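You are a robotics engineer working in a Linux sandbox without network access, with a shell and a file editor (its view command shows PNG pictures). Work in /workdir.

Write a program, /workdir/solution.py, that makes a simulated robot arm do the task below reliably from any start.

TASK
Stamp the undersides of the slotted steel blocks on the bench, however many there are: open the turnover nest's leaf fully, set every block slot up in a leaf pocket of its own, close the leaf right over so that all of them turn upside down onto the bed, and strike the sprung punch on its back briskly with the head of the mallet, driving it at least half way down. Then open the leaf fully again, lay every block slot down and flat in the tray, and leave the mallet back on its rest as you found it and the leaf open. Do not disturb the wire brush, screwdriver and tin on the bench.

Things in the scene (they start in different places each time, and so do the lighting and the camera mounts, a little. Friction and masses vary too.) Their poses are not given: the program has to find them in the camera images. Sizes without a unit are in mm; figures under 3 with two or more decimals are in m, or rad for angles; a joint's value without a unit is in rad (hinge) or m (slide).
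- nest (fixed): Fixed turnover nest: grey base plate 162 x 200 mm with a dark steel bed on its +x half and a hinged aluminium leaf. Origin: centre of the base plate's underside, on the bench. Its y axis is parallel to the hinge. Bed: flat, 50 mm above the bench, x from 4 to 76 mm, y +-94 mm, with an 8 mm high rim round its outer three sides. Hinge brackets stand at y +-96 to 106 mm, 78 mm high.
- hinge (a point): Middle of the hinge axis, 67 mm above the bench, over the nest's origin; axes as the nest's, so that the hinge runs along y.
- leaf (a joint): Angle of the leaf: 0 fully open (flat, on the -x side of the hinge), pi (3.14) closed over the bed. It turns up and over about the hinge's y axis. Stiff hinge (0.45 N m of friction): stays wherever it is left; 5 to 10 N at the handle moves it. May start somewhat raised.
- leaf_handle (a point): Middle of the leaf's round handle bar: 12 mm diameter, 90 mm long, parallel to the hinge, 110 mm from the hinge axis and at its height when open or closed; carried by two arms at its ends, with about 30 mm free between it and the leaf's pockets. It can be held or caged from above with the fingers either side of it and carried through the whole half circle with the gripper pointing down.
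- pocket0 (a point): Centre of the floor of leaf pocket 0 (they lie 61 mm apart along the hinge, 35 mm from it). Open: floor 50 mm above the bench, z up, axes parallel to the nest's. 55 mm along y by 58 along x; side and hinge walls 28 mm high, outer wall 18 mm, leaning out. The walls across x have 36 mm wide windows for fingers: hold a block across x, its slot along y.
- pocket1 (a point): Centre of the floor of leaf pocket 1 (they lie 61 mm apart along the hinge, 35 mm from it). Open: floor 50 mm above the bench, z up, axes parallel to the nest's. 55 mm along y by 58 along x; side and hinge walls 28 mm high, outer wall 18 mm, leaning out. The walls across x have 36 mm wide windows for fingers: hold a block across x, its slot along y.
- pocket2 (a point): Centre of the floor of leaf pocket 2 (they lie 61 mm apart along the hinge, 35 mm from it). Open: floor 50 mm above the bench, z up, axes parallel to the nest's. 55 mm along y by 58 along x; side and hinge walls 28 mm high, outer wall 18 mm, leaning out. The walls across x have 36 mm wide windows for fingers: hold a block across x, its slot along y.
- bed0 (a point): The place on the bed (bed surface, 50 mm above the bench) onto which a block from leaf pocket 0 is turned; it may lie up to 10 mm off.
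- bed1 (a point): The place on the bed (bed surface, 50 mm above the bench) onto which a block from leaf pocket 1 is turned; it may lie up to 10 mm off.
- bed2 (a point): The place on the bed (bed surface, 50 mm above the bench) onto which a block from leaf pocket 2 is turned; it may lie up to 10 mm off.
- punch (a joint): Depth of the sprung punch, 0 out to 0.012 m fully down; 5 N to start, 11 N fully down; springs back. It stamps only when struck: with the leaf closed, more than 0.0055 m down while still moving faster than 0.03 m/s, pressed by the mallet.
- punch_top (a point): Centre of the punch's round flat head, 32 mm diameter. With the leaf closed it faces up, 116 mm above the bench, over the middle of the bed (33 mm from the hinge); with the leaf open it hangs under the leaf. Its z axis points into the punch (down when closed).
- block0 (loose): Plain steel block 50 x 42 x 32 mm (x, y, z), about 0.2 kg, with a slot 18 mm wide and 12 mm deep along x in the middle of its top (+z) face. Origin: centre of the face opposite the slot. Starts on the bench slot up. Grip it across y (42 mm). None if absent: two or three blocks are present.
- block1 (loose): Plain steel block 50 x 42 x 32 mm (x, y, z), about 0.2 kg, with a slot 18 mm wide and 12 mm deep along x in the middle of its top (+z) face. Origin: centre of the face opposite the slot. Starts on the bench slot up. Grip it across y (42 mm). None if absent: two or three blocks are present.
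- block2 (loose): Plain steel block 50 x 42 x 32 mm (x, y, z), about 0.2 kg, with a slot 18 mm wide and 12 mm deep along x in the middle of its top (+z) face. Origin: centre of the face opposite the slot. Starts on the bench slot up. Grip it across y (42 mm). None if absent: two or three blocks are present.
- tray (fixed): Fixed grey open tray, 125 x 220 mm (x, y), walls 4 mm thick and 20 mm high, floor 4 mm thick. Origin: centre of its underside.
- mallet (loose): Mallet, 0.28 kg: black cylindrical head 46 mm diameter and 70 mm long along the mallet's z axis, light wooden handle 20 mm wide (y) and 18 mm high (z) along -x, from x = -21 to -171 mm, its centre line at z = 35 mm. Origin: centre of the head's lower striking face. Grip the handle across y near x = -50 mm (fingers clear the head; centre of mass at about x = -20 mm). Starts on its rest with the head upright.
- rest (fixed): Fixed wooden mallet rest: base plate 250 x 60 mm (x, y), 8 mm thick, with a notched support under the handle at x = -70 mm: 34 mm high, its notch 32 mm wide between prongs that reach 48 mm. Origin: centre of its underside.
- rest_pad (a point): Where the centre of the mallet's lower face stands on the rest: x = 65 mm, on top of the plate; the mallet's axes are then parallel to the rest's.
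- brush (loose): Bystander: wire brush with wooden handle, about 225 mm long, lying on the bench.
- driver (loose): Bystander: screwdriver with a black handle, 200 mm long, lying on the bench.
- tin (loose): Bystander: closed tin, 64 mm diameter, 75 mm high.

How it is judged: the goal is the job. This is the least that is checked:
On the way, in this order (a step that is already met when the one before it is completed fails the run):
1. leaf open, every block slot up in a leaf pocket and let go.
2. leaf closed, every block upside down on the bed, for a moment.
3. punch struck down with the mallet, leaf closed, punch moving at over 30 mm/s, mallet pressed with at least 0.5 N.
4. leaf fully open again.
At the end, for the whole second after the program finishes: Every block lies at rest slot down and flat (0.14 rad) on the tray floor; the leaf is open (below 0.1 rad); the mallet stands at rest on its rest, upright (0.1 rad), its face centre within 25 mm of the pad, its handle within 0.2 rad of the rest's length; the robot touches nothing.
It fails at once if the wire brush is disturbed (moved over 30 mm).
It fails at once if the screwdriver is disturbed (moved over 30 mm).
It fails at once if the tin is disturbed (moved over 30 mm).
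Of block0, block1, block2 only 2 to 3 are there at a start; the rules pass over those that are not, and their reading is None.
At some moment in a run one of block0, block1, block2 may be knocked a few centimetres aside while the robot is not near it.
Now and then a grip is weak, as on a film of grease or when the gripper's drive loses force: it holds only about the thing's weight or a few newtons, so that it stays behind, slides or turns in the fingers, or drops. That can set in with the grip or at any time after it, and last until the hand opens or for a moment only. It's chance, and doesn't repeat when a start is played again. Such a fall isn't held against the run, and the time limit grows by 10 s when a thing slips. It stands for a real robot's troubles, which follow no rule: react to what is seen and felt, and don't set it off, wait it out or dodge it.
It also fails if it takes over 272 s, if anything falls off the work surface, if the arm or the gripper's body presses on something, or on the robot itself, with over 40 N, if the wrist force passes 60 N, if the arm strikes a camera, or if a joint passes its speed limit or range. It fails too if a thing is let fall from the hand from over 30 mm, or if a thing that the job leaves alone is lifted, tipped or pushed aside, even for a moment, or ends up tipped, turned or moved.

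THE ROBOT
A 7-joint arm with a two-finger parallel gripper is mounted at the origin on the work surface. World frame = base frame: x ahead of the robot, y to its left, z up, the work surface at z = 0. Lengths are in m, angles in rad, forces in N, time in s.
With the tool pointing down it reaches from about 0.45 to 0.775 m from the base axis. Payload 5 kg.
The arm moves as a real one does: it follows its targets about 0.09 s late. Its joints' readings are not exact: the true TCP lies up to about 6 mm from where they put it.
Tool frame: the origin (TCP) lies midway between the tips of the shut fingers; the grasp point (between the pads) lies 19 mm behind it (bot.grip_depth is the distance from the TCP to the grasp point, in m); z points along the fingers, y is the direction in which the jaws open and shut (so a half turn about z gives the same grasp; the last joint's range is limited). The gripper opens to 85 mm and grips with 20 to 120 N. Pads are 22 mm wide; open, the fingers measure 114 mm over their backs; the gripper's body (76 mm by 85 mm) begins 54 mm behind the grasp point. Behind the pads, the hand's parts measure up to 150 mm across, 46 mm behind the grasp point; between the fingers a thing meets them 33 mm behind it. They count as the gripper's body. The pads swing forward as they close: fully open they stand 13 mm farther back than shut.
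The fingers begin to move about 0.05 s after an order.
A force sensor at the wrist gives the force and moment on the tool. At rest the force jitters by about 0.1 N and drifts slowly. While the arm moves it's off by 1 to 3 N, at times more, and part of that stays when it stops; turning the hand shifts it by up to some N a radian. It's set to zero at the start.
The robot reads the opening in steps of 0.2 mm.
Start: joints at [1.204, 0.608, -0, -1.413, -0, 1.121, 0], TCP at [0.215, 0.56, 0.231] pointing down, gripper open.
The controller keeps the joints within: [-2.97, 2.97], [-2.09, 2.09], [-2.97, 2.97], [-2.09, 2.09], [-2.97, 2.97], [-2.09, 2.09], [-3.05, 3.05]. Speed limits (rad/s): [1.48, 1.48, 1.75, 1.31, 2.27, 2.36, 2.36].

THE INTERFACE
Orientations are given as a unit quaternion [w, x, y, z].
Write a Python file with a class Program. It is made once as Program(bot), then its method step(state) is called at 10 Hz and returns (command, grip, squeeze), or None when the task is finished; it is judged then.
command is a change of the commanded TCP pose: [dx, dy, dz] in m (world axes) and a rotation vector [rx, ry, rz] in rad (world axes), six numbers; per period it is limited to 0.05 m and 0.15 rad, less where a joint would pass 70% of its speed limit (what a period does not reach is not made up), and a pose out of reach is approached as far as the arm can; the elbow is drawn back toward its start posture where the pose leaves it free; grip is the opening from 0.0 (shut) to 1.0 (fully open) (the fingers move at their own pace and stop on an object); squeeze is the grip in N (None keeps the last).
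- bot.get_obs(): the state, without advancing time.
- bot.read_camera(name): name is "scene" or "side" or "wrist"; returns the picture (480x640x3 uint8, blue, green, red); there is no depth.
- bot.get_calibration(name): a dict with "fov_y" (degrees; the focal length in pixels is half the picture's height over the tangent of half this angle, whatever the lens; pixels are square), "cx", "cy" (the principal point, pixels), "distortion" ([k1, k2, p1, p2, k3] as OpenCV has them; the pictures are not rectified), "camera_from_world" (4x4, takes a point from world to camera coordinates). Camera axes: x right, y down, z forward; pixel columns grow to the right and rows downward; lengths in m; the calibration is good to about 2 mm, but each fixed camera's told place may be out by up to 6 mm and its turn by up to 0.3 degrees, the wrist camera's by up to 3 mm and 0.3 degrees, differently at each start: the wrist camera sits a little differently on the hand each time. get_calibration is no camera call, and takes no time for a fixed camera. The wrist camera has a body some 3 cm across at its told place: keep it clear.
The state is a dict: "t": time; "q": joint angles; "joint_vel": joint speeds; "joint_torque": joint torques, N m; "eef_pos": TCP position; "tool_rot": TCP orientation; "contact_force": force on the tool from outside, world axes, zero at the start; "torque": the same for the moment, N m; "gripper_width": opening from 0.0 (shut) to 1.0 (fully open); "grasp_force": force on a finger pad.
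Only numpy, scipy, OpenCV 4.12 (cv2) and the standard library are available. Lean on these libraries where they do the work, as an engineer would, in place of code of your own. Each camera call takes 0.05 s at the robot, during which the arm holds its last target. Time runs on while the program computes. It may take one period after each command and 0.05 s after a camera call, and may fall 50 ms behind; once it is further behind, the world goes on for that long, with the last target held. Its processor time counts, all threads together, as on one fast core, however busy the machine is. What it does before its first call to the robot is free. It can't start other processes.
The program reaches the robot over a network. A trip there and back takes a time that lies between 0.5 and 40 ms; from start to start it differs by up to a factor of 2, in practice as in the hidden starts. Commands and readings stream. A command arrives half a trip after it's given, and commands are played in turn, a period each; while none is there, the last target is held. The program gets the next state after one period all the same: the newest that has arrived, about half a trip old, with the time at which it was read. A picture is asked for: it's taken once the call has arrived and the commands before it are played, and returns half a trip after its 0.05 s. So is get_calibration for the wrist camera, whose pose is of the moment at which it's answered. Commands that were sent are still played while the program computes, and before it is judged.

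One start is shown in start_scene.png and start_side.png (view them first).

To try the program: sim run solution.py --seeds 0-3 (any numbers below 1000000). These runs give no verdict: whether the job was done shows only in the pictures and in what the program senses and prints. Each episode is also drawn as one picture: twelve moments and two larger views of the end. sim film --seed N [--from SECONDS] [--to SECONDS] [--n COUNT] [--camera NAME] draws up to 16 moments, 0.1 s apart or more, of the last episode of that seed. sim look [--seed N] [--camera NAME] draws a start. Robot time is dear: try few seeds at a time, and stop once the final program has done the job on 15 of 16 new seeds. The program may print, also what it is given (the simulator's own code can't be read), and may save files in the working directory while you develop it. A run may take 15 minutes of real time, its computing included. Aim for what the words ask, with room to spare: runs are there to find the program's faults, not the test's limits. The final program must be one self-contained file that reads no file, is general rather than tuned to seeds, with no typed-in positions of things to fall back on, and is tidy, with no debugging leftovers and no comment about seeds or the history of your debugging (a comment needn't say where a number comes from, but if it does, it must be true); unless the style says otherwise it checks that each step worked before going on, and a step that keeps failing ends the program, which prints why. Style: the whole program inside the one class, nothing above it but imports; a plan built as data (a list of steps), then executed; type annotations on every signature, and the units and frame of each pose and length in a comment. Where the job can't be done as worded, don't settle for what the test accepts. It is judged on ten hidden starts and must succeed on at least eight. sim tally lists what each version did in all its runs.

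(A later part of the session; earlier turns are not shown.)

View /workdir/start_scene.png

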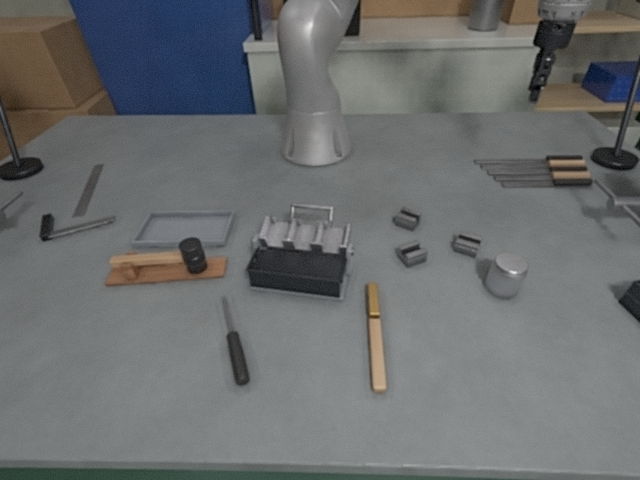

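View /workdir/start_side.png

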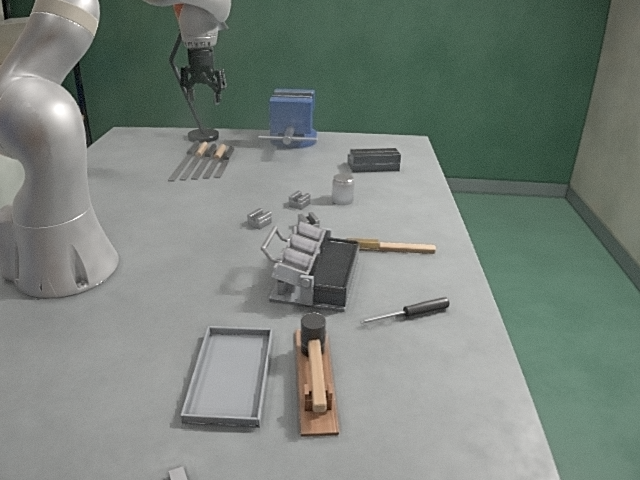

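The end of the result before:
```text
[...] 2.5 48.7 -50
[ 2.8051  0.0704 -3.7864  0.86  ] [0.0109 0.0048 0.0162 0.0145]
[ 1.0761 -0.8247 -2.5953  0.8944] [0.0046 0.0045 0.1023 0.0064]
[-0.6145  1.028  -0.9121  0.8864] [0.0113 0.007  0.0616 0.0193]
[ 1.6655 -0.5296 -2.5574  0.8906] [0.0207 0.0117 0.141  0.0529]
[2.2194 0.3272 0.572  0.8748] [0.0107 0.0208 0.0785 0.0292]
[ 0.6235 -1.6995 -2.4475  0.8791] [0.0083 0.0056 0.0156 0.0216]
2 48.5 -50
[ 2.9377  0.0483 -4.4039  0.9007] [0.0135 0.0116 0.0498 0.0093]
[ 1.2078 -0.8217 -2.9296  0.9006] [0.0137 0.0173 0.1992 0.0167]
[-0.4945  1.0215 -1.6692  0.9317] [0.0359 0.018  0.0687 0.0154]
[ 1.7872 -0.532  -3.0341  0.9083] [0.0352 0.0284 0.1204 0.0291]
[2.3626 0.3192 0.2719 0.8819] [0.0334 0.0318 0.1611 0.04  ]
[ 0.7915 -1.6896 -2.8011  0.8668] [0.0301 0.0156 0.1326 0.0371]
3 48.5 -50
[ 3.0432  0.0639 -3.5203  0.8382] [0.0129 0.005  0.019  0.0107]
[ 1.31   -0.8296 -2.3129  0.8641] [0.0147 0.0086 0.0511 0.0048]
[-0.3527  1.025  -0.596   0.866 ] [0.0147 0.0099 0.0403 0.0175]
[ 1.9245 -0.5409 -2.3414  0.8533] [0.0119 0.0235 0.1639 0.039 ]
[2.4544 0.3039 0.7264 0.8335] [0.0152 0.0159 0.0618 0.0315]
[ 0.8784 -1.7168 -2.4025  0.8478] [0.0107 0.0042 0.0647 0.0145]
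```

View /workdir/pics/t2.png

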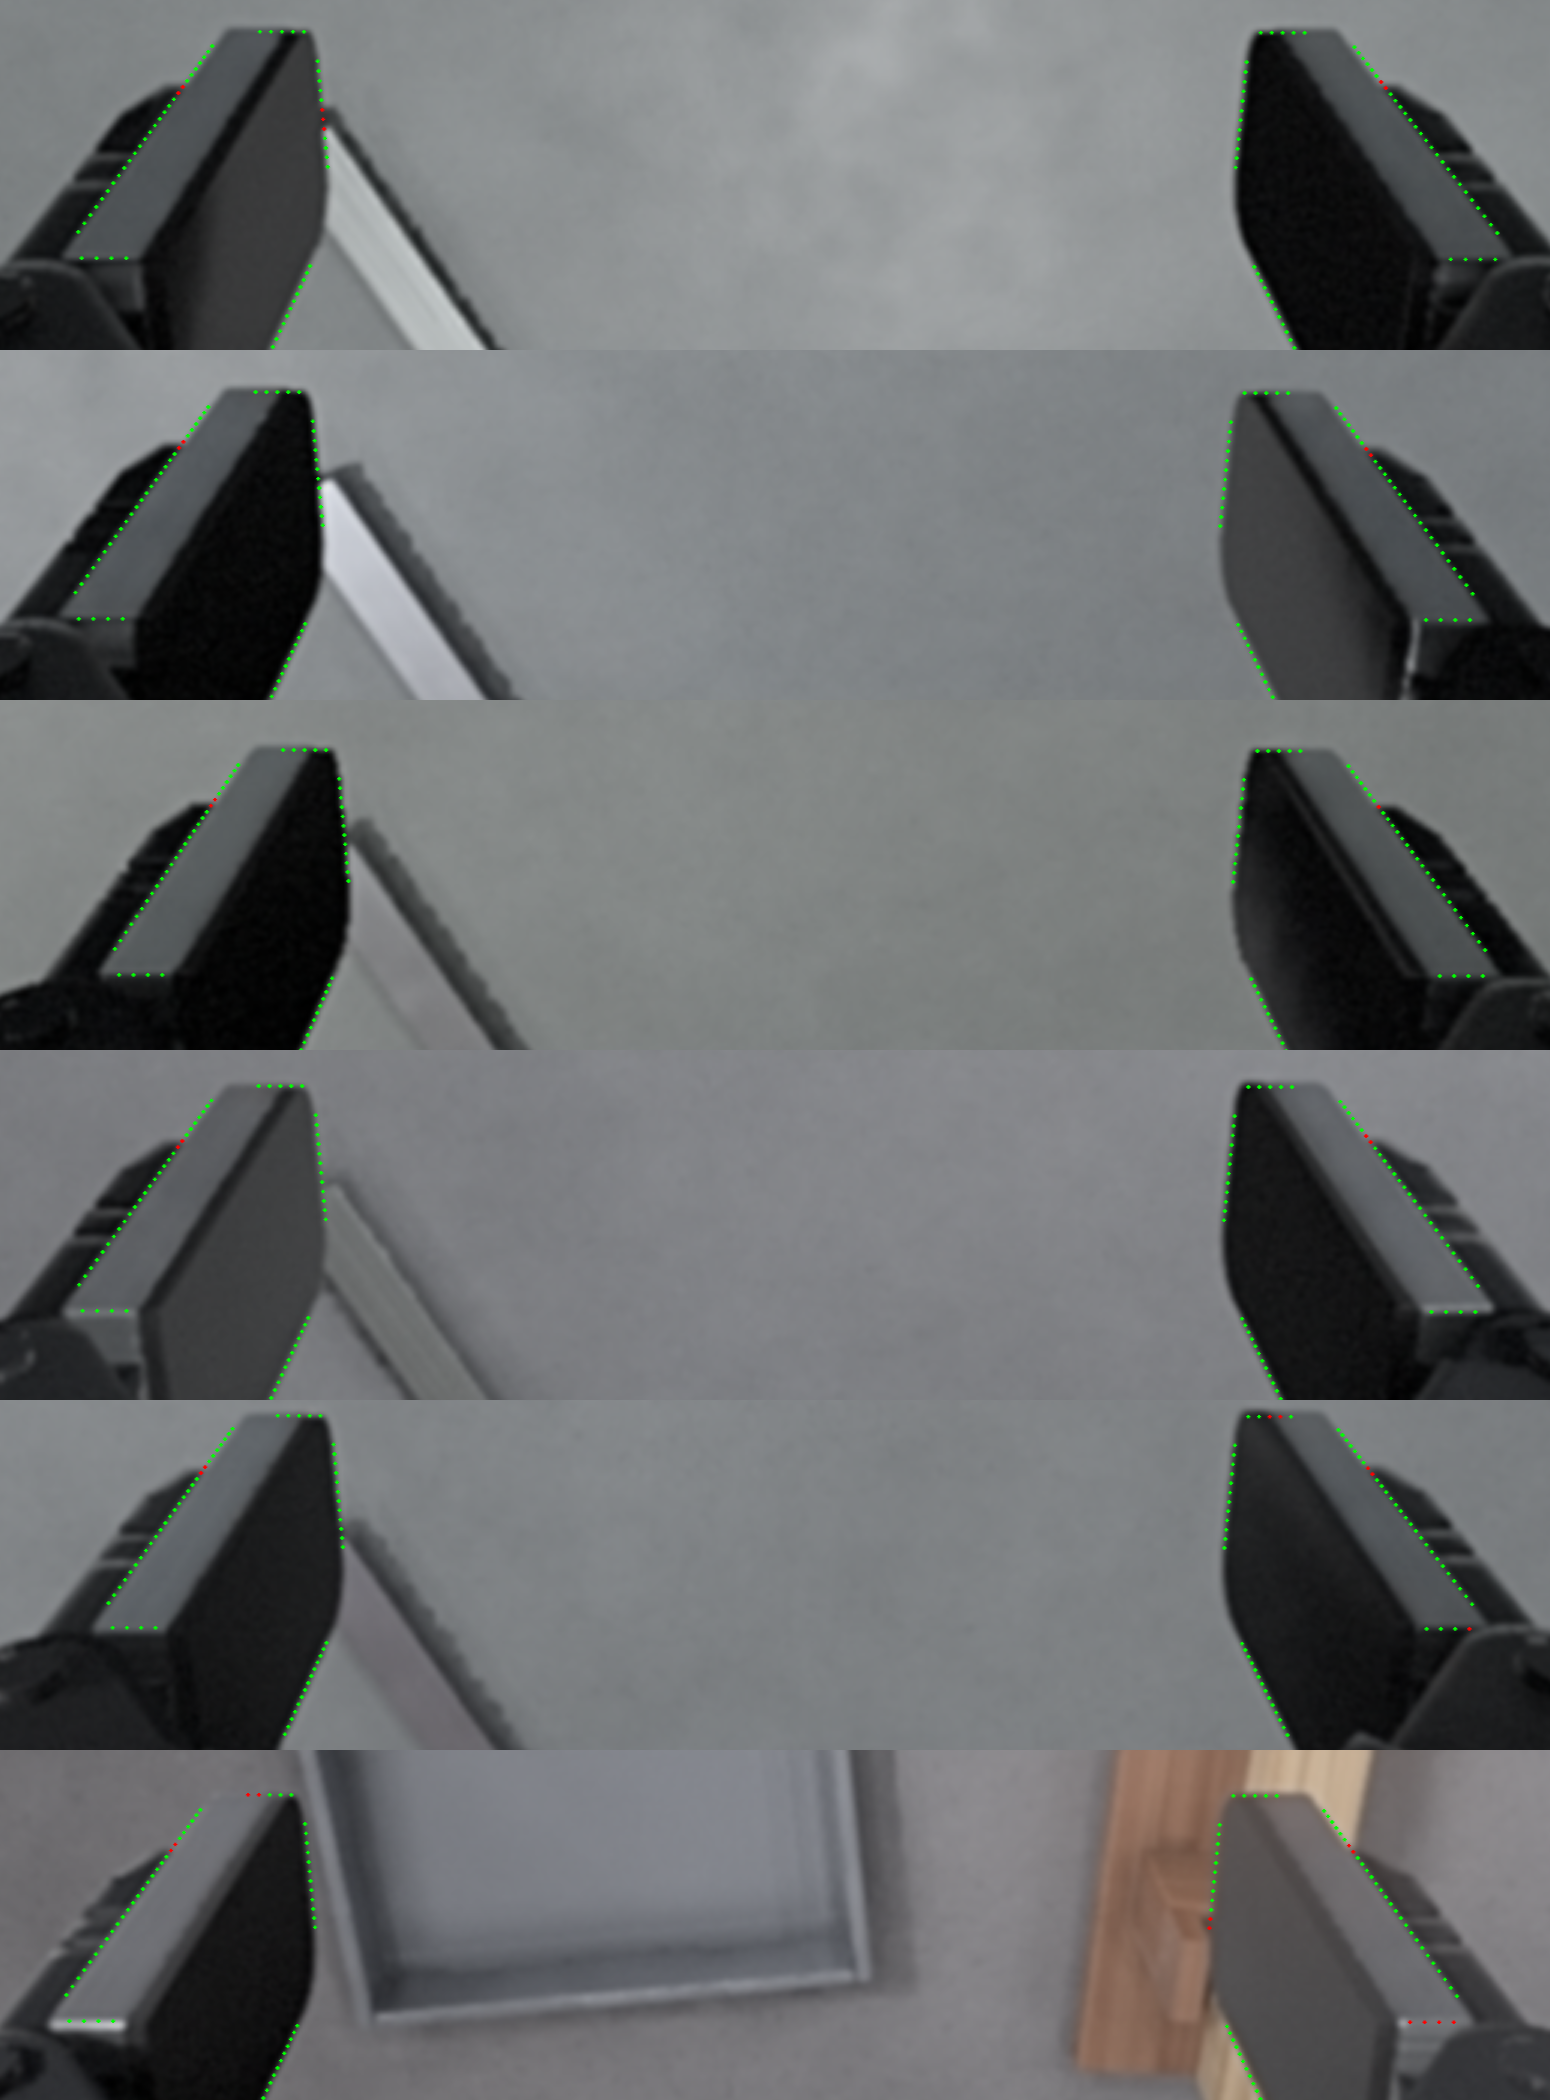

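```bash
cd /workdir; python3 - <<'E'
s=open('src/b_models.py').read()
s=s.replace("""        pads = self.make_shape(2, [(-11, 11, 42.5 * s, 50 * s, -50.5, -13) for s in sides])
""","""        pads = self.make_shape(1, [], hiders=[(-11, 11, -9, 9, -100, -90)], rods=[
            (np.multiply(start, (1, s, 1)), np.multiply(end, (1, s, 1)), 0) for s in sides
            for start, end in (((-6, 42.5, -13), (6, 42.5, -13)), ((9, 43, -13), (9, 48, -13)),
                               ((-11, 42.5, -20), (-11, 42.5, -34)), ((11, 49, -20), (11, 49, -48)),
                               ((11, 44, -50.5), (11, 48, -50.5)))])
""").replace("(-68, -6, -94, 94, 44, 50)","(-71, -6, -94, 94, 44, 50)")
open('src/b_models.py','w').write(s)
s=open('src/c_vision.py').read()
a=s.index("    def score("); b=s.index("    def match_edges")
s=s[:a]+'''    def score(self, thing: Thing, views: Sequence[View], others: Sequence[Thing] = ()) -> float:
        """Share of a thing's edges that lie on the pictures' edges; less if few are in sight."""
        total, count = 0.0, 0
        for view in views:
            _, pixels, normals, _ = self.visible_edges(thing, view, others)
            if len(pixels):
                offset, weight = self.match_edges(view, pixels, normals, 2)
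                total += (np.maximum(self.edge_support(view, pixels, normals), 0)
                          * np.exp(-(offset / 1.5) ** 2) * (weight > 0)).sum()
                count += len(pixels)
        return float(total / max(count, 0.25 * sum(len(s.points) for s in thing.shapes)))

'''+s[b:]
open('src/c_vision.py','w').write(s)
s=open('src/a_head.py').read()
s=s.replace("from scipy.ndimage import maximum_filter","from scipy.interpolate import interp1d\nfrom scipy.ndimage import maximum_filter, uniform_filter1d")
s=s[:s.index("    HINGE_Z")]+'''    class Step(NamedTuple):
        """One line of the plan: `action(*args)` is done, then `check(*args)`."""
        name: str
        action: Callable
        check: Optional[Callable] = None
        args: tuple = ()

    class Fault(Exception):
        """A step went wrong and may be tried again."""

    Motion = Generator[tuple, None, Any]  # yields one command per period

    PERIOD = 0.1              # s
    ATTEMPTS = 4              # tries of a step before the program gives up
    FULL_OPENING = 0.085      # m
    HINGE_Z = 0.067           # hinge axis over the nest's origin, m
    HANDLE = (-0.11, 0, 0.067)    # middle of the open leaf's handle, nest frame, m
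    PUNCH = (0.033, 0, 0.116)     # top of the punch with the leaf closed, nest frame, m
    POCKET_X = -0.035         # pocket centres, nest frame, m
    POCKET_PITCH = 0.061      # along the nest's y, m
    DECK_Z = 0.05             # pocket floors and bed, nest frame, m
    TRAY_FLOOR = 0.004        # tray frame, m
    BLOCK_HALF = np.array([0.025, 0.021, 0.016])  # block frame, m
    CELL = 0.0025             # cell of the search maps, m

    def __init__(self, bot: Any) -> None:
        cv2.setNumThreads(1)
        self.models = self.make_models()
        self.bot = bot
        self.state = bot.get_obs()
        self.target = self.tool()             # commanded TCP pose, world
        self.opening = self.FULL_OPENING      # commanded, m
        self.squeeze = 40.0                   # N
        self.held_width = 0.0                 # of the thing in the fingers, m; 0 if none
        self.mount_error = np.zeros(3)        # told minus true camera place, tool frame, m
        self.nest = self.tray = self.mallet = self.mallet_home = None
        self.blocks: list[Program.Thing] = []
        self.job = self.run_job()

    def step(self, state: dict) -> Optional[tuple]:
        """Returns the next period's command, or None when the program is finished."""
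        self.state = state
        return next(self.job, None)

'''
open('src/a_head.py','w').write(s)
E
cat > src/d_motion.py <<'E'
    # ------------------------------------------------------------------ motion

    def tool(self) -> np.ndarray:
        """The TCP's world pose as the joints tell it."""
        turn = Rotation.from_quat(self.state["tool_rot"], scalar_first=True)
        return self.frame(self.state["eef_pos"], turn.as_rotvec())

    def width(self) -> float:
        """The measured opening, m."""
        return self.state["gripper_width"] * self.FULL_OPENING

    @staticmethod
    def turn_between(start: np.ndarray, end: np.ndarray) -> np.ndarray:
        """Rotation vector (rad, parent axes) that turns pose `start` like pose `end`."""
        return Rotation.from_matrix(end[:3, :3] @ start[:3, :3].T).as_rotvec()

    def raised(self, pose: np.ndarray, rise: float) -> np.ndarray:
        """A world pose moved up by `rise` (m)."""
        return self.frame((0, 0, rise)) @ pose

    def hand_down(self, position: Sequence[float], heading: float) -> np.ndarray:
        """TCP pose pointing down at `position` (world, m), its x axis along +-`heading` (rad).

        Of the two equal grasps this is the one with the camera on the arm's left, which keeps
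        the last joint inside its range.
        """
        wanted = np.arctan2(position[1], position[0]) + 1.35
        heading = wanted + (heading - wanted + np.pi / 2) % np.pi - np.pi / 2
        return self.frame(position, (0, 0, heading)) @ self.frame(rotvec=(np.pi, 0, 0))

    def send(self, pose: np.ndarray, limit: float = 30.0) -> Motion:
        """Commands a world TCP pose for one period and watches the force (N) and the grip."""
        change = np.r_[pose[:3, 3] - self.target[:3, 3], self.turn_between(self.target, pose)]
        self.target = pose
        yield change, self.opening / self.FULL_OPENING, self.squeeze
        if self.held_width and self.width() < self.held_width - 0.005:
            self.held_width = 0.0
            raise self.Fault("the thing slipped out of the fingers")
        if np.linalg.norm(self.state["contact_force"]) > limit:
            raise self.Fault("the hand ran into something")

    def wait(self, periods: int) -> Motion:
        """Holds the target."""
        for _ in range(periods):
            yield from self.send(self.target)

    def path(self, poses: Sequence[np.ndarray], speed: float) -> list[np.ndarray]:
        """World poses, one per period, from the target through `poses` at `speed` (m/s)."""
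        start = self.target
        knots = np.array([np.r_[p[:3, 3], self.turn_between(start, p)] for p in (start, *poses)])
        legs = np.diff(knots, axis=0)
        outward = np.abs(np.diff(np.hypot(knots[:, 0], knots[:, 1])))
        seconds = np.max([np.linalg.norm(legs[:, :3], axis=1) / speed, outward / 0.2,
                          np.linalg.norm(legs[:, 3:], axis=1) / 0.9], axis=0)
        times = np.r_[0, np.cumsum(seconds + 1e-6)]
        count = int(np.ceil(times[-1] / self.PERIOD))
        rows = interp1d(times, knots, axis=0)(np.linspace(0, times[-1], count + 1))
        rows = uniform_filter1d(np.vstack([rows, rows[-1]]), 3, axis=0, mode="nearest")
        return [self.frame(row[:3], row[3:]) @ self.frame(rotvec=self.turn_between(np.eye(4), start))
                for row in rows]

    def move(self, *poses: np.ndarray, speed: float = 0.25, limit: float = 20.0) -> Motion:
        """Moves through world TCP poses and stops at the last, making up what was not reached."""
        for _ in range(3):
            for pose in self.path(poses, speed) + [poses[-1]] * 2:
                yield from self.send(pose, limit)
            for _ in range(4):
                if np.abs(self.state["joint_vel"]).max() > 0.03:
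                    yield from self.send(poses[-1], limit)
            tool, poses = self.tool(), poses[-1:]
            if np.linalg.norm(self.state["contact_force"]) > 8 or (
                    np.linalg.norm(tool[:3, 3] - self.target[:3, 3]) < 0.001
                    and np.linalg.norm(self.turn_between(tool, self.target)) < 0.01):
                return
            self.target = tool
        raise self.Fault("a pose is out of reach")

    def travel(self, goal: np.ndarray, height: float = 0.135) -> Motion:
        """Goes to a world TCP pose, crossing the bench with the TCP above `height` (world, m)."""
        if self.nest is not None:
            height = max(height, self.handle_point(self.nest.angle)[2] + 0.045)
        ends = [self.raised(pose, max(0.0, height - pose[2, 3])) for pose in (self.target, goal)]
        yield from self.move(*ends, goal)

    def descend(self, goal: np.ndarray, speed: float, force: float,
                unloaded: np.ndarray) -> Motion:
        """Moves straight toward a world TCP pose until the hand is pushed back with `force` (N)
        more than the reading `unloaded`; returns whether it was."""
        for pose in self.path([goal], speed):
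            yield from self.send(pose, 45)
            if (unloaded - self.state["contact_force"]) @ goal[:3, 2] > force:
                yield from self.send(self.frame(self.tool()[:3, 3] - pose[:3, 3]) @ pose, 45)
                return True
        return False

    def set_fingers(self, opening: float, squeeze: Optional[float] = None) -> Motion:
        """Orders an opening (m) and waits until the fingers stop."""
        self.opening, self.squeeze, self.held_width = opening, squeeze or self.squeeze, 0.0
        yield from self.wait(2)
        for _ in range(15):
            before = self.width()
            yield from self.wait(1)
            if abs(self.width() - before) < 0.0005:
                return

    def grip(self, width: float, squeeze: float) -> Motion:
        """Shuts the fingers on a thing `width` (m) wide, with `squeeze` (N)."""
        yield from self.set_fingers(0.0, squeeze)
        if abs(self.width() - width) > 0.004:
            raise self.Fault(f"the fingers shut to {self.width() * 1000:.0f} mm, "
                             f"not to {width * 1000:.0f} mm")
        self.held_width = self.width()

    def look(self) -> View:
        """Takes a wrist picture; the arm must be at rest."""
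        picture = self.bot.read_camera("wrist")
        return self.make_view(picture, self.bot.get_calibration("wrist"), self.tool(), self.width())

E
cat > src/e_task.py <<'E'
    # ------------------------------------------------------------------ the plan

    def make_plan(self) -> list[Step]:
        """The job as a list of steps, for the blocks that were found."""
        step, numbers = self.Step, range(len(self.blocks))
        return [
            step("open the leaf", self.swing_leaf, self.check_leaf, (0.0,)),
            *[step(f"load block {n}", self.load_block, self.check_loaded, (n,)) for n in numbers],
            step("close the leaf", self.swing_leaf, self.check_leaf, (np.pi,)),
            step("strike the punch", self.strike_punch),
            step("put the mallet back", self.return_mallet, self.check_mallet),
            step("open the leaf again", self.swing_leaf, self.check_leaf, (0.0,)),
            *[step(f"lay block {n} in the tray", self.unload_block, self.check_unloaded, (n,))
              for n in numbers]]

    def run_job(self) -> Motion:
        """Surveys the bench, then executes the plan."""
        if (yield from self.execute([self.Step("survey the bench", self.survey)])) \
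                and (yield from self.execute(self.make_plan())):
            print(f"Done: {len(self.blocks)} blocks stamped in {self.state['t']:.0f} s.")

    def execute(self, plan: Sequence[Step]) -> Motion:
        """Does and checks each step, retrying a failed one; returns whether all worked."""
        for step in plan:
            for attempt in range(1, self.ATTEMPTS + 1):
                try:
                    yield from step.action(*step.args)
                    if step.check:
                        yield from step.check(*step.args)
                    break
                except self.Fault as fault:
                    print(f"{self.state['t']:.0f} s: '{step.name}', try {attempt}: {fault}.")
                yield from self.withdraw()
            else:
                print(f"Stopped: '{step.name}' failed {self.ATTEMPTS} times.")
                return False
        return True

    def withdraw(self) -> Motion:
        """After a fault: lets go and backs off."""
        self.opening, self.held_width = min(self.width() + 0.012, self.FULL_OPENING), 0.0
        for pose in [self.target] * 3 + self.path([self.raised(self.target, 0.05)], 0.1):
            yield from self.send(pose, np.inf)

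    # ------------------------------------------------------------------ finding things

    def survey(self) -> Motion:
        """Sweeps the camera over the arm's reach and finds every thing that the job needs."""
        self.calibrate_mount()
        views = []
        for y in (0.34, 0.13, -0.08, -0.29):  # TCP, world, m
            yield from self.move(self.hand_down((0.57, y, 0.35), np.pi / 2), speed=0.35)
            views.append(self.look())
        found = {}
        for name, height, turn, count in (("base", 0, 2 * np.pi, 3), ("tray", 0, np.pi, 2),
                                          ("mallet", 0.008, 2 * np.pi, 3),
                                          ("block", 0.016, np.pi, 12)):
            template = self.Thing(self.models[name], self.frame((0, 0, height)))
            places = self.search(template, views, (0.58, 0), (0.24, 0.47),
                                 np.arange(0, turn, 0.1 if name == "block" else 0.05), count)
            fits = [self.fit(p, views, (0.005, 0.005, 0.001, 0, 0, 0.1, 0)) for p in places]
            found[name] = sorted(fits, key=self.score_of, reverse=True)
            self.note(name, found[name])
        self.nest = self.fit_leaf(found["base"][0], views)
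        self.tray, self.mallet = found["tray"][0], found["mallet"][0]
        self.blocks = []
        for block in found["block"]:
            if block.score > 0.42 and len(self.blocks) < 3 and all(
                    self.apart(block.pose, b.pose) > 0.038 for b in self.blocks):
                self.blocks.append(block)
        if len(self.blocks) < 2:
            raise self.Fault("fewer than two blocks were seen")
        self.blocks.sort(key=self.distance_to_nest)
        centre = np.mean([b.pose[:3, 3] for b in self.blocks], axis=0)
        side = np.sign(self.apply(np.linalg.inv(self.nest.pose), centre)[1])
        self.rows = (side * np.array([-1, 0, 1]))[-len(self.blocks):]
        yield from self.find_nest()

    def note(self, name, things): pass

    @staticmethod
    def score_of(thing: Thing) -> float:
        """Sort key: how well a thing was seen."""
        return thing.score

    def distance_to_nest(self, thing: Thing) -> float:
        """Sort key: level distance from the nest, m."""
        return self.apart(thing.pose, self.nest.pose)

    @staticmethod
    def apart(first: np.ndarray, second: np.ndarray) -> float:
        """Level distance between two world poses, m."""
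        return float(np.linalg.norm(first[:2, 3] - second[:2, 3]))

    def calibrate_mount(self) -> None:
        """Corrects the camera's place on the hand from where it sees the fully open pads."""
        view, tool = self.look(), self.tool()
        pads = self.fit(self.Thing(self.models["pads"], tool),
                        [view._replace(clear=np.ones_like(view.clear))],
                        (0.003, 0.003, 0.003, 0, 0, 0, 0), (16, 10, 6, 3, 2))
        self.note("pads", [pads])
        self.mount_error = self.mount_error + self.apply(np.linalg.inv(tool), pads.pose[:3, 3])

    def fit_leaf(self, nest: Thing, views: Sequence[View]) -> Thing:
        """The nest with the leaf at the angle that suits the pictures best."""
        trials = [replace(nest, shapes=self.models["nest"], angle=angle)
                  for angle in np.linspace(0, np.pi, 64)]
        support = np.zeros(len(trials))
        for (k, trial), view in itertools.product(enumerate(trials), views):
            _, pixels, normals, hinged = self.visible_edges(trial, view)
            support[k] += (self.edge_support(view, pixels[hinged], normals[hinged]) - 0.2).sum()
        fits = [self.fit(trials[k], views, (0.004, 0.004, 0.003, 0, 0, 0.02, 0.05), (5, 3, 2, 2))
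                for k in np.argsort(-support)[:4]]
        return max(fits, key=self.score_of)

    def find_nest(self) -> Motion:
        """Measures the nest and its leaf's angle from above."""
        self.opening = self.FULL_OPENING
        above = self.hand_down(self.apply(self.nest.pose, (0, 0, 0.26)),
                               self.yaw_of(self.nest.pose) + np.pi / 2)
        yield from self.travel(above @ self.frame((0.025, 0, 0)))
        self.nest = self.fit_leaf(self.nest, [self.look()])
        self.note("nest", [self.nest])

    # ------------------------------------------------------------------ the leaf

    def handle_point(self, angle: float) -> np.ndarray:
        """Middle of the leaf's handle at a leaf angle (rad); world, m."""
        return self.apply(self.nest.pose @ self.leaf_turn(angle), self.HANDLE)

    def swing_leaf(self, goal: float) -> Motion:
        """Carries the leaf by its handle to the stop at angle `goal` (0 or pi)."""
        start, heading = self.nest.angle, self.yaw_of(self.nest.pose) + np.pi / 2
        grasp = self.hand_down(self.handle_point(start) - (0, 0, self.bot.grip_depth), heading)
        self.opening = 0.03
        yield from self.travel(self.raised(grasp, 0.04))
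        yield from self.move(grasp, speed=0.1)
        unloaded = self.state["contact_force"]
        yield from self.grip(0.012, 25)
        sense = 1 if goal > 1 else -1
        count = int(abs(goal - start) / 0.05) + 2
        angles = np.r_[np.linspace(start, goal - 0.03 * sense, count), [goal - 0.03 * sense] * 2]
        give = 0.0  # how far the hand has yielded away from the hinge, m
        for angle in uniform_filter1d(angles, 5, mode="nearest"):
            radial = (self.nest.pose @ self.leaf_turn(angle))[:3, :3] @ (-1, 0, 0)
            pull = (self.state["contact_force"] - unloaded) @ radial
            give = np.clip(give + 0.00004 * (pull - np.clip(pull, -3, 3)), -0.006, 0.006)
            shift = self.handle_point(angle) - self.handle_point(start) + give * radial
            self.nest.angle = angle
            yield from self.send(self.frame(shift) @ grasp, 40)
        yield from self.descend(self.raised(self.target, -0.014), 0.012, 15, unloaded)
        yield from self.set_fingers(0.028)
        yield from self.move(self.raised(self.target, 0.05), speed=0.15)

    def check_leaf(self, goal: float) -> Motion:
        """Sees that the leaf lies at angle `goal` (rad)."""
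        yield from self.find_nest()
        if abs(self.nest.angle - goal) > 0.05:
            raise self.Fault(f"the leaf stands at {self.nest.angle:.2f} rad")
        self.nest.angle = goal

    # ------------------------------------------------------------------ the blocks

    def block_grasp(self, block: np.ndarray) -> np.ndarray:
        """World TCP pose for gripping a level block across its y axis."""
        return self.hand_down(block[:3, 3] - (0, 0, 0.007), self.yaw_of(block))

    def find_block(self, number: int) -> Motion:
        """Measures a block from close above."""
        self.opening = self.FULL_OPENING
        block = self.blocks[number]
        yield from self.travel(self.raised(self.block_grasp(block.pose), 0.12))
        view = self.look()
        template = replace(block, pose=self.frame((0, 0, block.pose[2, 3]),
                                                  (np.pi * (block.pose[2, 2] < 0), 0, 0)))
        places = self.search(template, [view], block.pose[:2, 3], (0.035, 0.028),
                             np.arange(0, np.pi, 0.1), 4)
        fits = [self.fit(p, [view], (0.004, 0.004, 0.001, 0, 0, 0.1, 0), (7, 4, 2, 2), [self.nest])
                for p in places]
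        self.note("block", fits)
        self.blocks[number] = max(fits, key=self.score_of)

    def carry_block(self, number: int, goal: np.ndarray, wall: float) -> Motion:
        """Picks a block up and sets it down at the world pose `goal`."""
        yield from self.find_block(number)
        block = self.blocks[number]
        grasp = self.block_grasp(block.pose)
        self.opening = 0.06
        yield from self.move(self.raised(grasp, 0.04))
        yield from self.move(grasp, speed=0.08)
        yield from self.grip(0.042, 35)
        held = np.linalg.inv(grasp) @ block.pose
        place = self.block_grasp(goal)
        yield from self.move(self.raised(grasp, 0.035), speed=0.1)
        hover = self.raised(place, wall + 0.008)
        yield from self.travel(hover, 0.11)
        view = self.look()
        seen = self.fit(replace(block, pose=self.tool() @ held), [view],
                        (0.003, 0.003, 0.002, 0.05, 0.05, 0.02, 0), (12, 7, 4, 2))
        self.note("held", [seen, replace(block, pose=self.tool() @ held)])
        self.note("nest2", [self.fit(self.nest, [view], (0.002, 0.002, 0, 0, 0, 0.005, 0), (5, 3, 2), [seen])])
        unloaded = self.state["contact_force"]
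        if (yield from self.descend(self.raised(place, wall - 0.005), 0.02, 6, unloaded)):
            raise self.Fault("the block caught on a wall")
        yield from self.descend(self.raised(place, 0.004), 0.05, 6, unloaded)
        touched = yield from self.descend(self.raised(place, -0.006), 0.008, 4, unloaded)
        self.note(f"touch {touched} {self.tool()[2, 3] - place[2, 3]:.4f}", [])
        self.blocks[number] = replace(block, pose=goal)
        yield from self.set_fingers(0.056)
        yield from self.move(self.raised(self.target, 0.04), speed=0.12)

    def load_block(self, number: int) -> Motion:
        """Sets a block slot up in its pocket."""
        yield from self.carry_block(number, self.nest.pose @ self.frame(
            (self.POCKET_X, self.rows[number] * self.POCKET_PITCH, self.DECK_Z + 0.016),
            (0, 0, np.pi / 2)), 0.028)

    def check_loaded(self, number: int) -> Motion:
        """Sees that a block sits in its pocket."""
        yield from self.find_block(number)

    def unload_block(self, number: int) -> Motion:
        """Lays a block slot down in the tray."""
        block = self.blocks[number]
        if block.pose[2, 2] > 0:
            block.pose = self.nest.pose @ self.leaf_turn(np.pi) @ np.linalg.inv(self.nest.pose) @ block.pose
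        side = np.sign(self.tray.pose[1, 1])
        yield from self.carry_block(number, self.tray.pose @ self.frame(
            (0, side * (number - 1) * 0.066, self.TRAY_FLOOR + 0.016), (0, 0, np.pi / 2)) @ self.frame(rotvec=(np.pi, 0, 0)), 0.016)

    def check_unloaded(self, number: int) -> Motion:
        """Sees that a block lies in the tray."""
        yield from self.find_block(number)

    # ------------------------------------------------------------------ the mallet

    def mallet_grasp(self, mallet: np.ndarray) -> np.ndarray:
        """World TCP pose for gripping the upright mallet's handle."""
        return self.hand_down(self.apply(mallet, (-0.048, 0, 0.035 - self.bot.grip_depth + 0.002)),
                              self.yaw_of(mallet))

    def check_mallet(self) -> Motion:
        self.opening = self.FULL_OPENING
        yield from self.travel(self.raised(self.mallet_grasp(self.mallet.pose), 0.17))
        self.mallet = self.fit(self.mallet, [self.look()], (0.004, 0.004, 0.002, 0, 0, 0.05, 0), (9, 5, 3, 2))
        self.note("mallet", [self.mallet])

    def strike_punch(self) -> Motion:
        yield from self.check_mallet()
        self.mallet_home = grasp = self.mallet_grasp(self.mallet.pose)
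        self.opening = 0.045
        yield from self.move(self.raised(grasp, 0.04))
        yield from self.move(grasp, speed=0.08)
        yield from self.grip(0.02, 100)
        held = np.linalg.inv(grasp) @ self.mallet.pose
        yield from self.move(self.raised(grasp, 0.03), speed=0.08)
        touch = self.frame(self.apply(self.nest.pose, self.PUNCH) - self.mallet.pose[:3, 3]) @ grasp
        yield from self.travel(self.raised(touch, 0.02), touch[2, 3] + 0.02)
        view = self.look()
        seen = self.fit(replace(self.mallet, pose=self.tool() @ held), [view],
                        (0.003, 0.003, 0.002, 0.05, 0.05, 0.02, 0), (12, 7, 4, 2))
        self.note("held", [seen, replace(self.mallet, pose=self.tool() @ held)])
        for rise in (0.015, 0.003, -0.0095, -0.0095, -0.0095, -0.0095, -0.0095):
            yield from self.send(self.raised(touch, rise), 40)
        yield from self.move(self.raised(touch, 0.02))
        self.look()

    def return_mallet(self) -> Motion:
        yield from self.travel(self.raised(self.mallet_home, 0.025), self.target[2, 3])
        unloaded = self.state["contact_force"]
        yield from self.descend(self.raised(self.mallet_home, 0.003), 0.04, 6, unloaded)
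        yield from self.descend(self.raised(self.mallet_home, -0.005), 0.008, 4, unloaded)
        yield from self.set_fingers(0.045)
        yield from self.move(self.raised(self.target, 0.06), speed=0.12)
E
cat > devtail.py <<'E'


import pickle, time
_Base = Program
class _Bot:
    def __init__(s, bot, owner): s.b=bot; s.o=owner; s.grip_depth=bot.grip_depth
    def get_obs(s): return s.b.get_obs()
    def read_camera(s,n): s.im=s.b.read_camera(n); return s.im
    def get_calibration(s,n):
        c=s.b.get_calibration(n); s.o.shots.append((n,s.im,c,s.o.state,s.o.mount_error.copy())); return c
class Program(_Base):
    def __init__(s, bot):
        s.shots=[]; s.log=[]; s.notes=[]
        super().__init__(_Bot(bot,s))
        s.key=int(abs(bot.get_calibration('scene')['camera_from_world'][0,3])*1e6)%100000
        print('key',s.key)
    def note(s,name,things):
        s.notes.append((len(s.shots)-1,name,[(t.pose.copy(),t.angle,t.score,[k for k,m in s.models.items() if m is t.shapes]) for t in things]))
        if VERBOSE: print(f"{s.state['t']:.1f} #{len(s.shots)-1} {name}",*[f"| {np.round(t.pose[:3,3]*1e3,1).tolist()} y{s.yaw_of(t.pose):.2f} up{np.round(t.pose[2,:3],2).tolist() if abs(t.pose[2,2]-1)>1e-4 else ''} a{t.angle:.3f} s{t.score:.2f}" for t in things[:VERBOSE]])
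    def step(s,st):
        try: r=super().step(st)
        except Exception:
            import traceback; traceback.print_exc(); print(traceback.format_exc()); r=None
        s.log.append((st,s.target.copy(),s.opening,s.squeeze,s.held_width))
        if r is None or (st['t']>262 and len(s.log)%30==0):
            pickle.dump((s.shots,s.log,s.notes),open(f'data/r_{s.key}.pkl','wb'))
        return r
VERBOSE=4
E
cat > build.sh <<'E'
cat src/[a-y]_*.py > /tmp/body.py; cat /tmp/body.py devtail.py > dev.py
E
sh build.sh; time sim run dev.py --seeds 1
```

```text
seed 1: ran (63.77 s, 2.61 s of it while the program computed)
  peaks (forces smoothed over 0.04 s; joint_speed as a share of its limit): {'wrist_N': 33.38, 'joint_speed': 0.54}
  printed:
    key 7561
    0.0 #0 pads | [213.7, 561.0, 233.7] y1.20 up[-0.0, -0.0, -1.0] a0.000 s0.87
    6.1 #4 base | [575.5, 39.9, 3.0] y0.18 up a0.000 s0.51 | [654.4, 52.7, 2.0] y-2.99 up a0.000 s0.31 | [437.9, -282.2, 1.5] y0.11 up a0.000 s0.26
    6.1 #4 tray | [451.5, -289.1, 1.7] y0.11 up a0.000 s0.58 | [442.7, -214.1, 0.2] y0.11 up a0.000 s0.23
    6.1 #4 mallet | [619.7, -239.0, 7.4] y1.51 up a0.000 s0.66 | [608.2, -432.1, 7.6] y-1.63 up a0.000 s0.52 | [587.7, -420.0, 5.3] y-1.63 up a0.000 s0.45
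    6.1 #4 block | [510.2, 365.7, 15.7] y1.36 up a0.000 s0.72 | [550.0, 265.0, 20.6] y1.13 up a0.000 s0.68 | [436.3, 267.7, 19.3] y1.63 up a0.000 s0.62 | [539.6, 359.4, 15.7] y1.36 up a0.000 s0.52
    10.1 #5 nest | [576.5, 39.4, 1.9] y0.17 up a0.177 s0.56
    16.7 #6 nest | [576.5, 39.6, 1.4] y0.17 up a0.004 s0.59
    18.3 #7 block | [550.2, 264.9, 17.7] y1.12 up a0.000 s0.68 | [577.5, 252.4, 20.3] y1.13 up a0.000 s0.29 | [522.7, 277.4, 15.1] y1.12 up a0.000 s0.25 | [583.2, 293.3, 20.8] y2.62 up a0.000 s0.08
    23.5 #8 held | [552.3, -25.5, 103.7] y1.75 up[0.01, -0.02, 1.0] a0.000 s0.62 | [552.5, -26.5, 103.3] y1.74 up a0.000 s0.68
    23.5 #8 nest2 | [577.5, 39.9, 1.4] y0.18 up a0.000 s0.37
    25.9 #8 touch True -0.0001
    27.8 #9 block | [551.4, -25.9, 65.8] y1.75 up a0.000 s0.67 | [540.0, -28.9, 68.4] y1.75 up a0.000 s0.43 | [581.1, -20.4, 66.0] y1.75 up a0.000 s0.42 | [562.7, -21.8, 64.6] y1.75 up a0.000 s0.36
    29.6 #10 block | [436.7, 266.4, 13.6] y1.62 up a0.000 s0.71 | [466.9, 267.1, 10.5] y1.63 up a0.000 s0.35 | [448.6, 268.0, 18.4] y1.63 up a0.000 s0.37 | [425.1, 266.5, 17.4] y1.63 up a0.000 s0.41
    34.4 #11 held | [541.8, 35.2, 107.7] y1.76 up[0.0, -0.03, 1.0] a0.000 s0.55 | [541.9, 33.6, 103.3] y1.74 up a0.000 s0.71
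    34.4 #11 nest2 | [577.4, 40.0, 1.4] y0.17 up a0.000 s0.44
    37.3 #11 touch True -0.0036
    39.2 #12 block | [540.9, 34.8, 67.0] y1.75 up a0.000 s0.67 | [529.2, 32.7, 71.9] y1.75 up a0.000 s0.49 | [572.0, 36.0, 47.4] y1.75 up a0.000 s0.58 | [559.6, 35.6, 66.7] y1.73 up a0.000 s0.24
    41.1 #13 block | [481.3, 394.0, 15.4] y1.34 up a0.000 s0.31 | [511.3, 394.4, 4.4] y1.35 up a0.000 s0.29 | [493.7, 395.1, 16.2] y1.34 up a0.000 s0.23 | [534.4, 394.4, 15.8] y1.37 up a0.000 s0.14
    46.1 #14 held | [531.3, 95.9, 104.2] y1.75 up[0.07, -0.05, 1.0] a0.000 s0.35 | [531.4, 93.7, 103.3] y1.74 up a0.000 s0.31
    46.1 #14 nest2 | [577.3, 39.9, 1.4] y0.17 up a0.000 s0.17
    47 s: 'load block 2', try 1: the block caught on a wall.
    49.8 #15 block | [505.5, 379.8, 15.4] y1.29 up a0.000 s0.01 | [508.4, 411.0, 15.4] y1.62 up a0.000 s0.01 | [507.5, 419.9, 15.4] y1.78 up a0.000 s0.01 | [493.7, 377.5, 15.4] y1.41 up a0.000 s0.01
    52 s: 'load block 2', try 2: the fingers shut to 0 mm, not to 42 mm.
    54.3 #16 block | [487.6, 432.1, 15.3] y1.69 up a0.000 s0.01 | [540.1, 395.1, 15.3] y1.09 up a0.000 s0.01 | [501.0, 438.6, 15.3] y1.20 up a0.000 s0.01 | [501.8, 431.3, 15.3] y1.41 up a0.000 s0.02
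    57 s: 'load block 2', try 3: the fingers shut to 0 mm, not to 42 mm.
    58.8 #17 block | [524.4, 409.2, 15.4] y1.39 up a0.000 s0.01 | [527.6, 421.9, 15.3] y1.51 up a0.000 s0.00 | [488.1, 432.3, 15.3] y1.67 up a0.000 s0.02 | [509.3, 419.4, 15.3] y1.68 up a0.000 s0.01
    61 s: 'load block 2', try 4: the fingers shut to 0 mm, not to 42 mm.
    Stopped: 'load block 2' failed 4 times.
seed 1 drawn, picture: /workdir/pics/film_9_1.png
1 run

real	0m42.428s
user	0m0.028s
sys	0m0.000s
```

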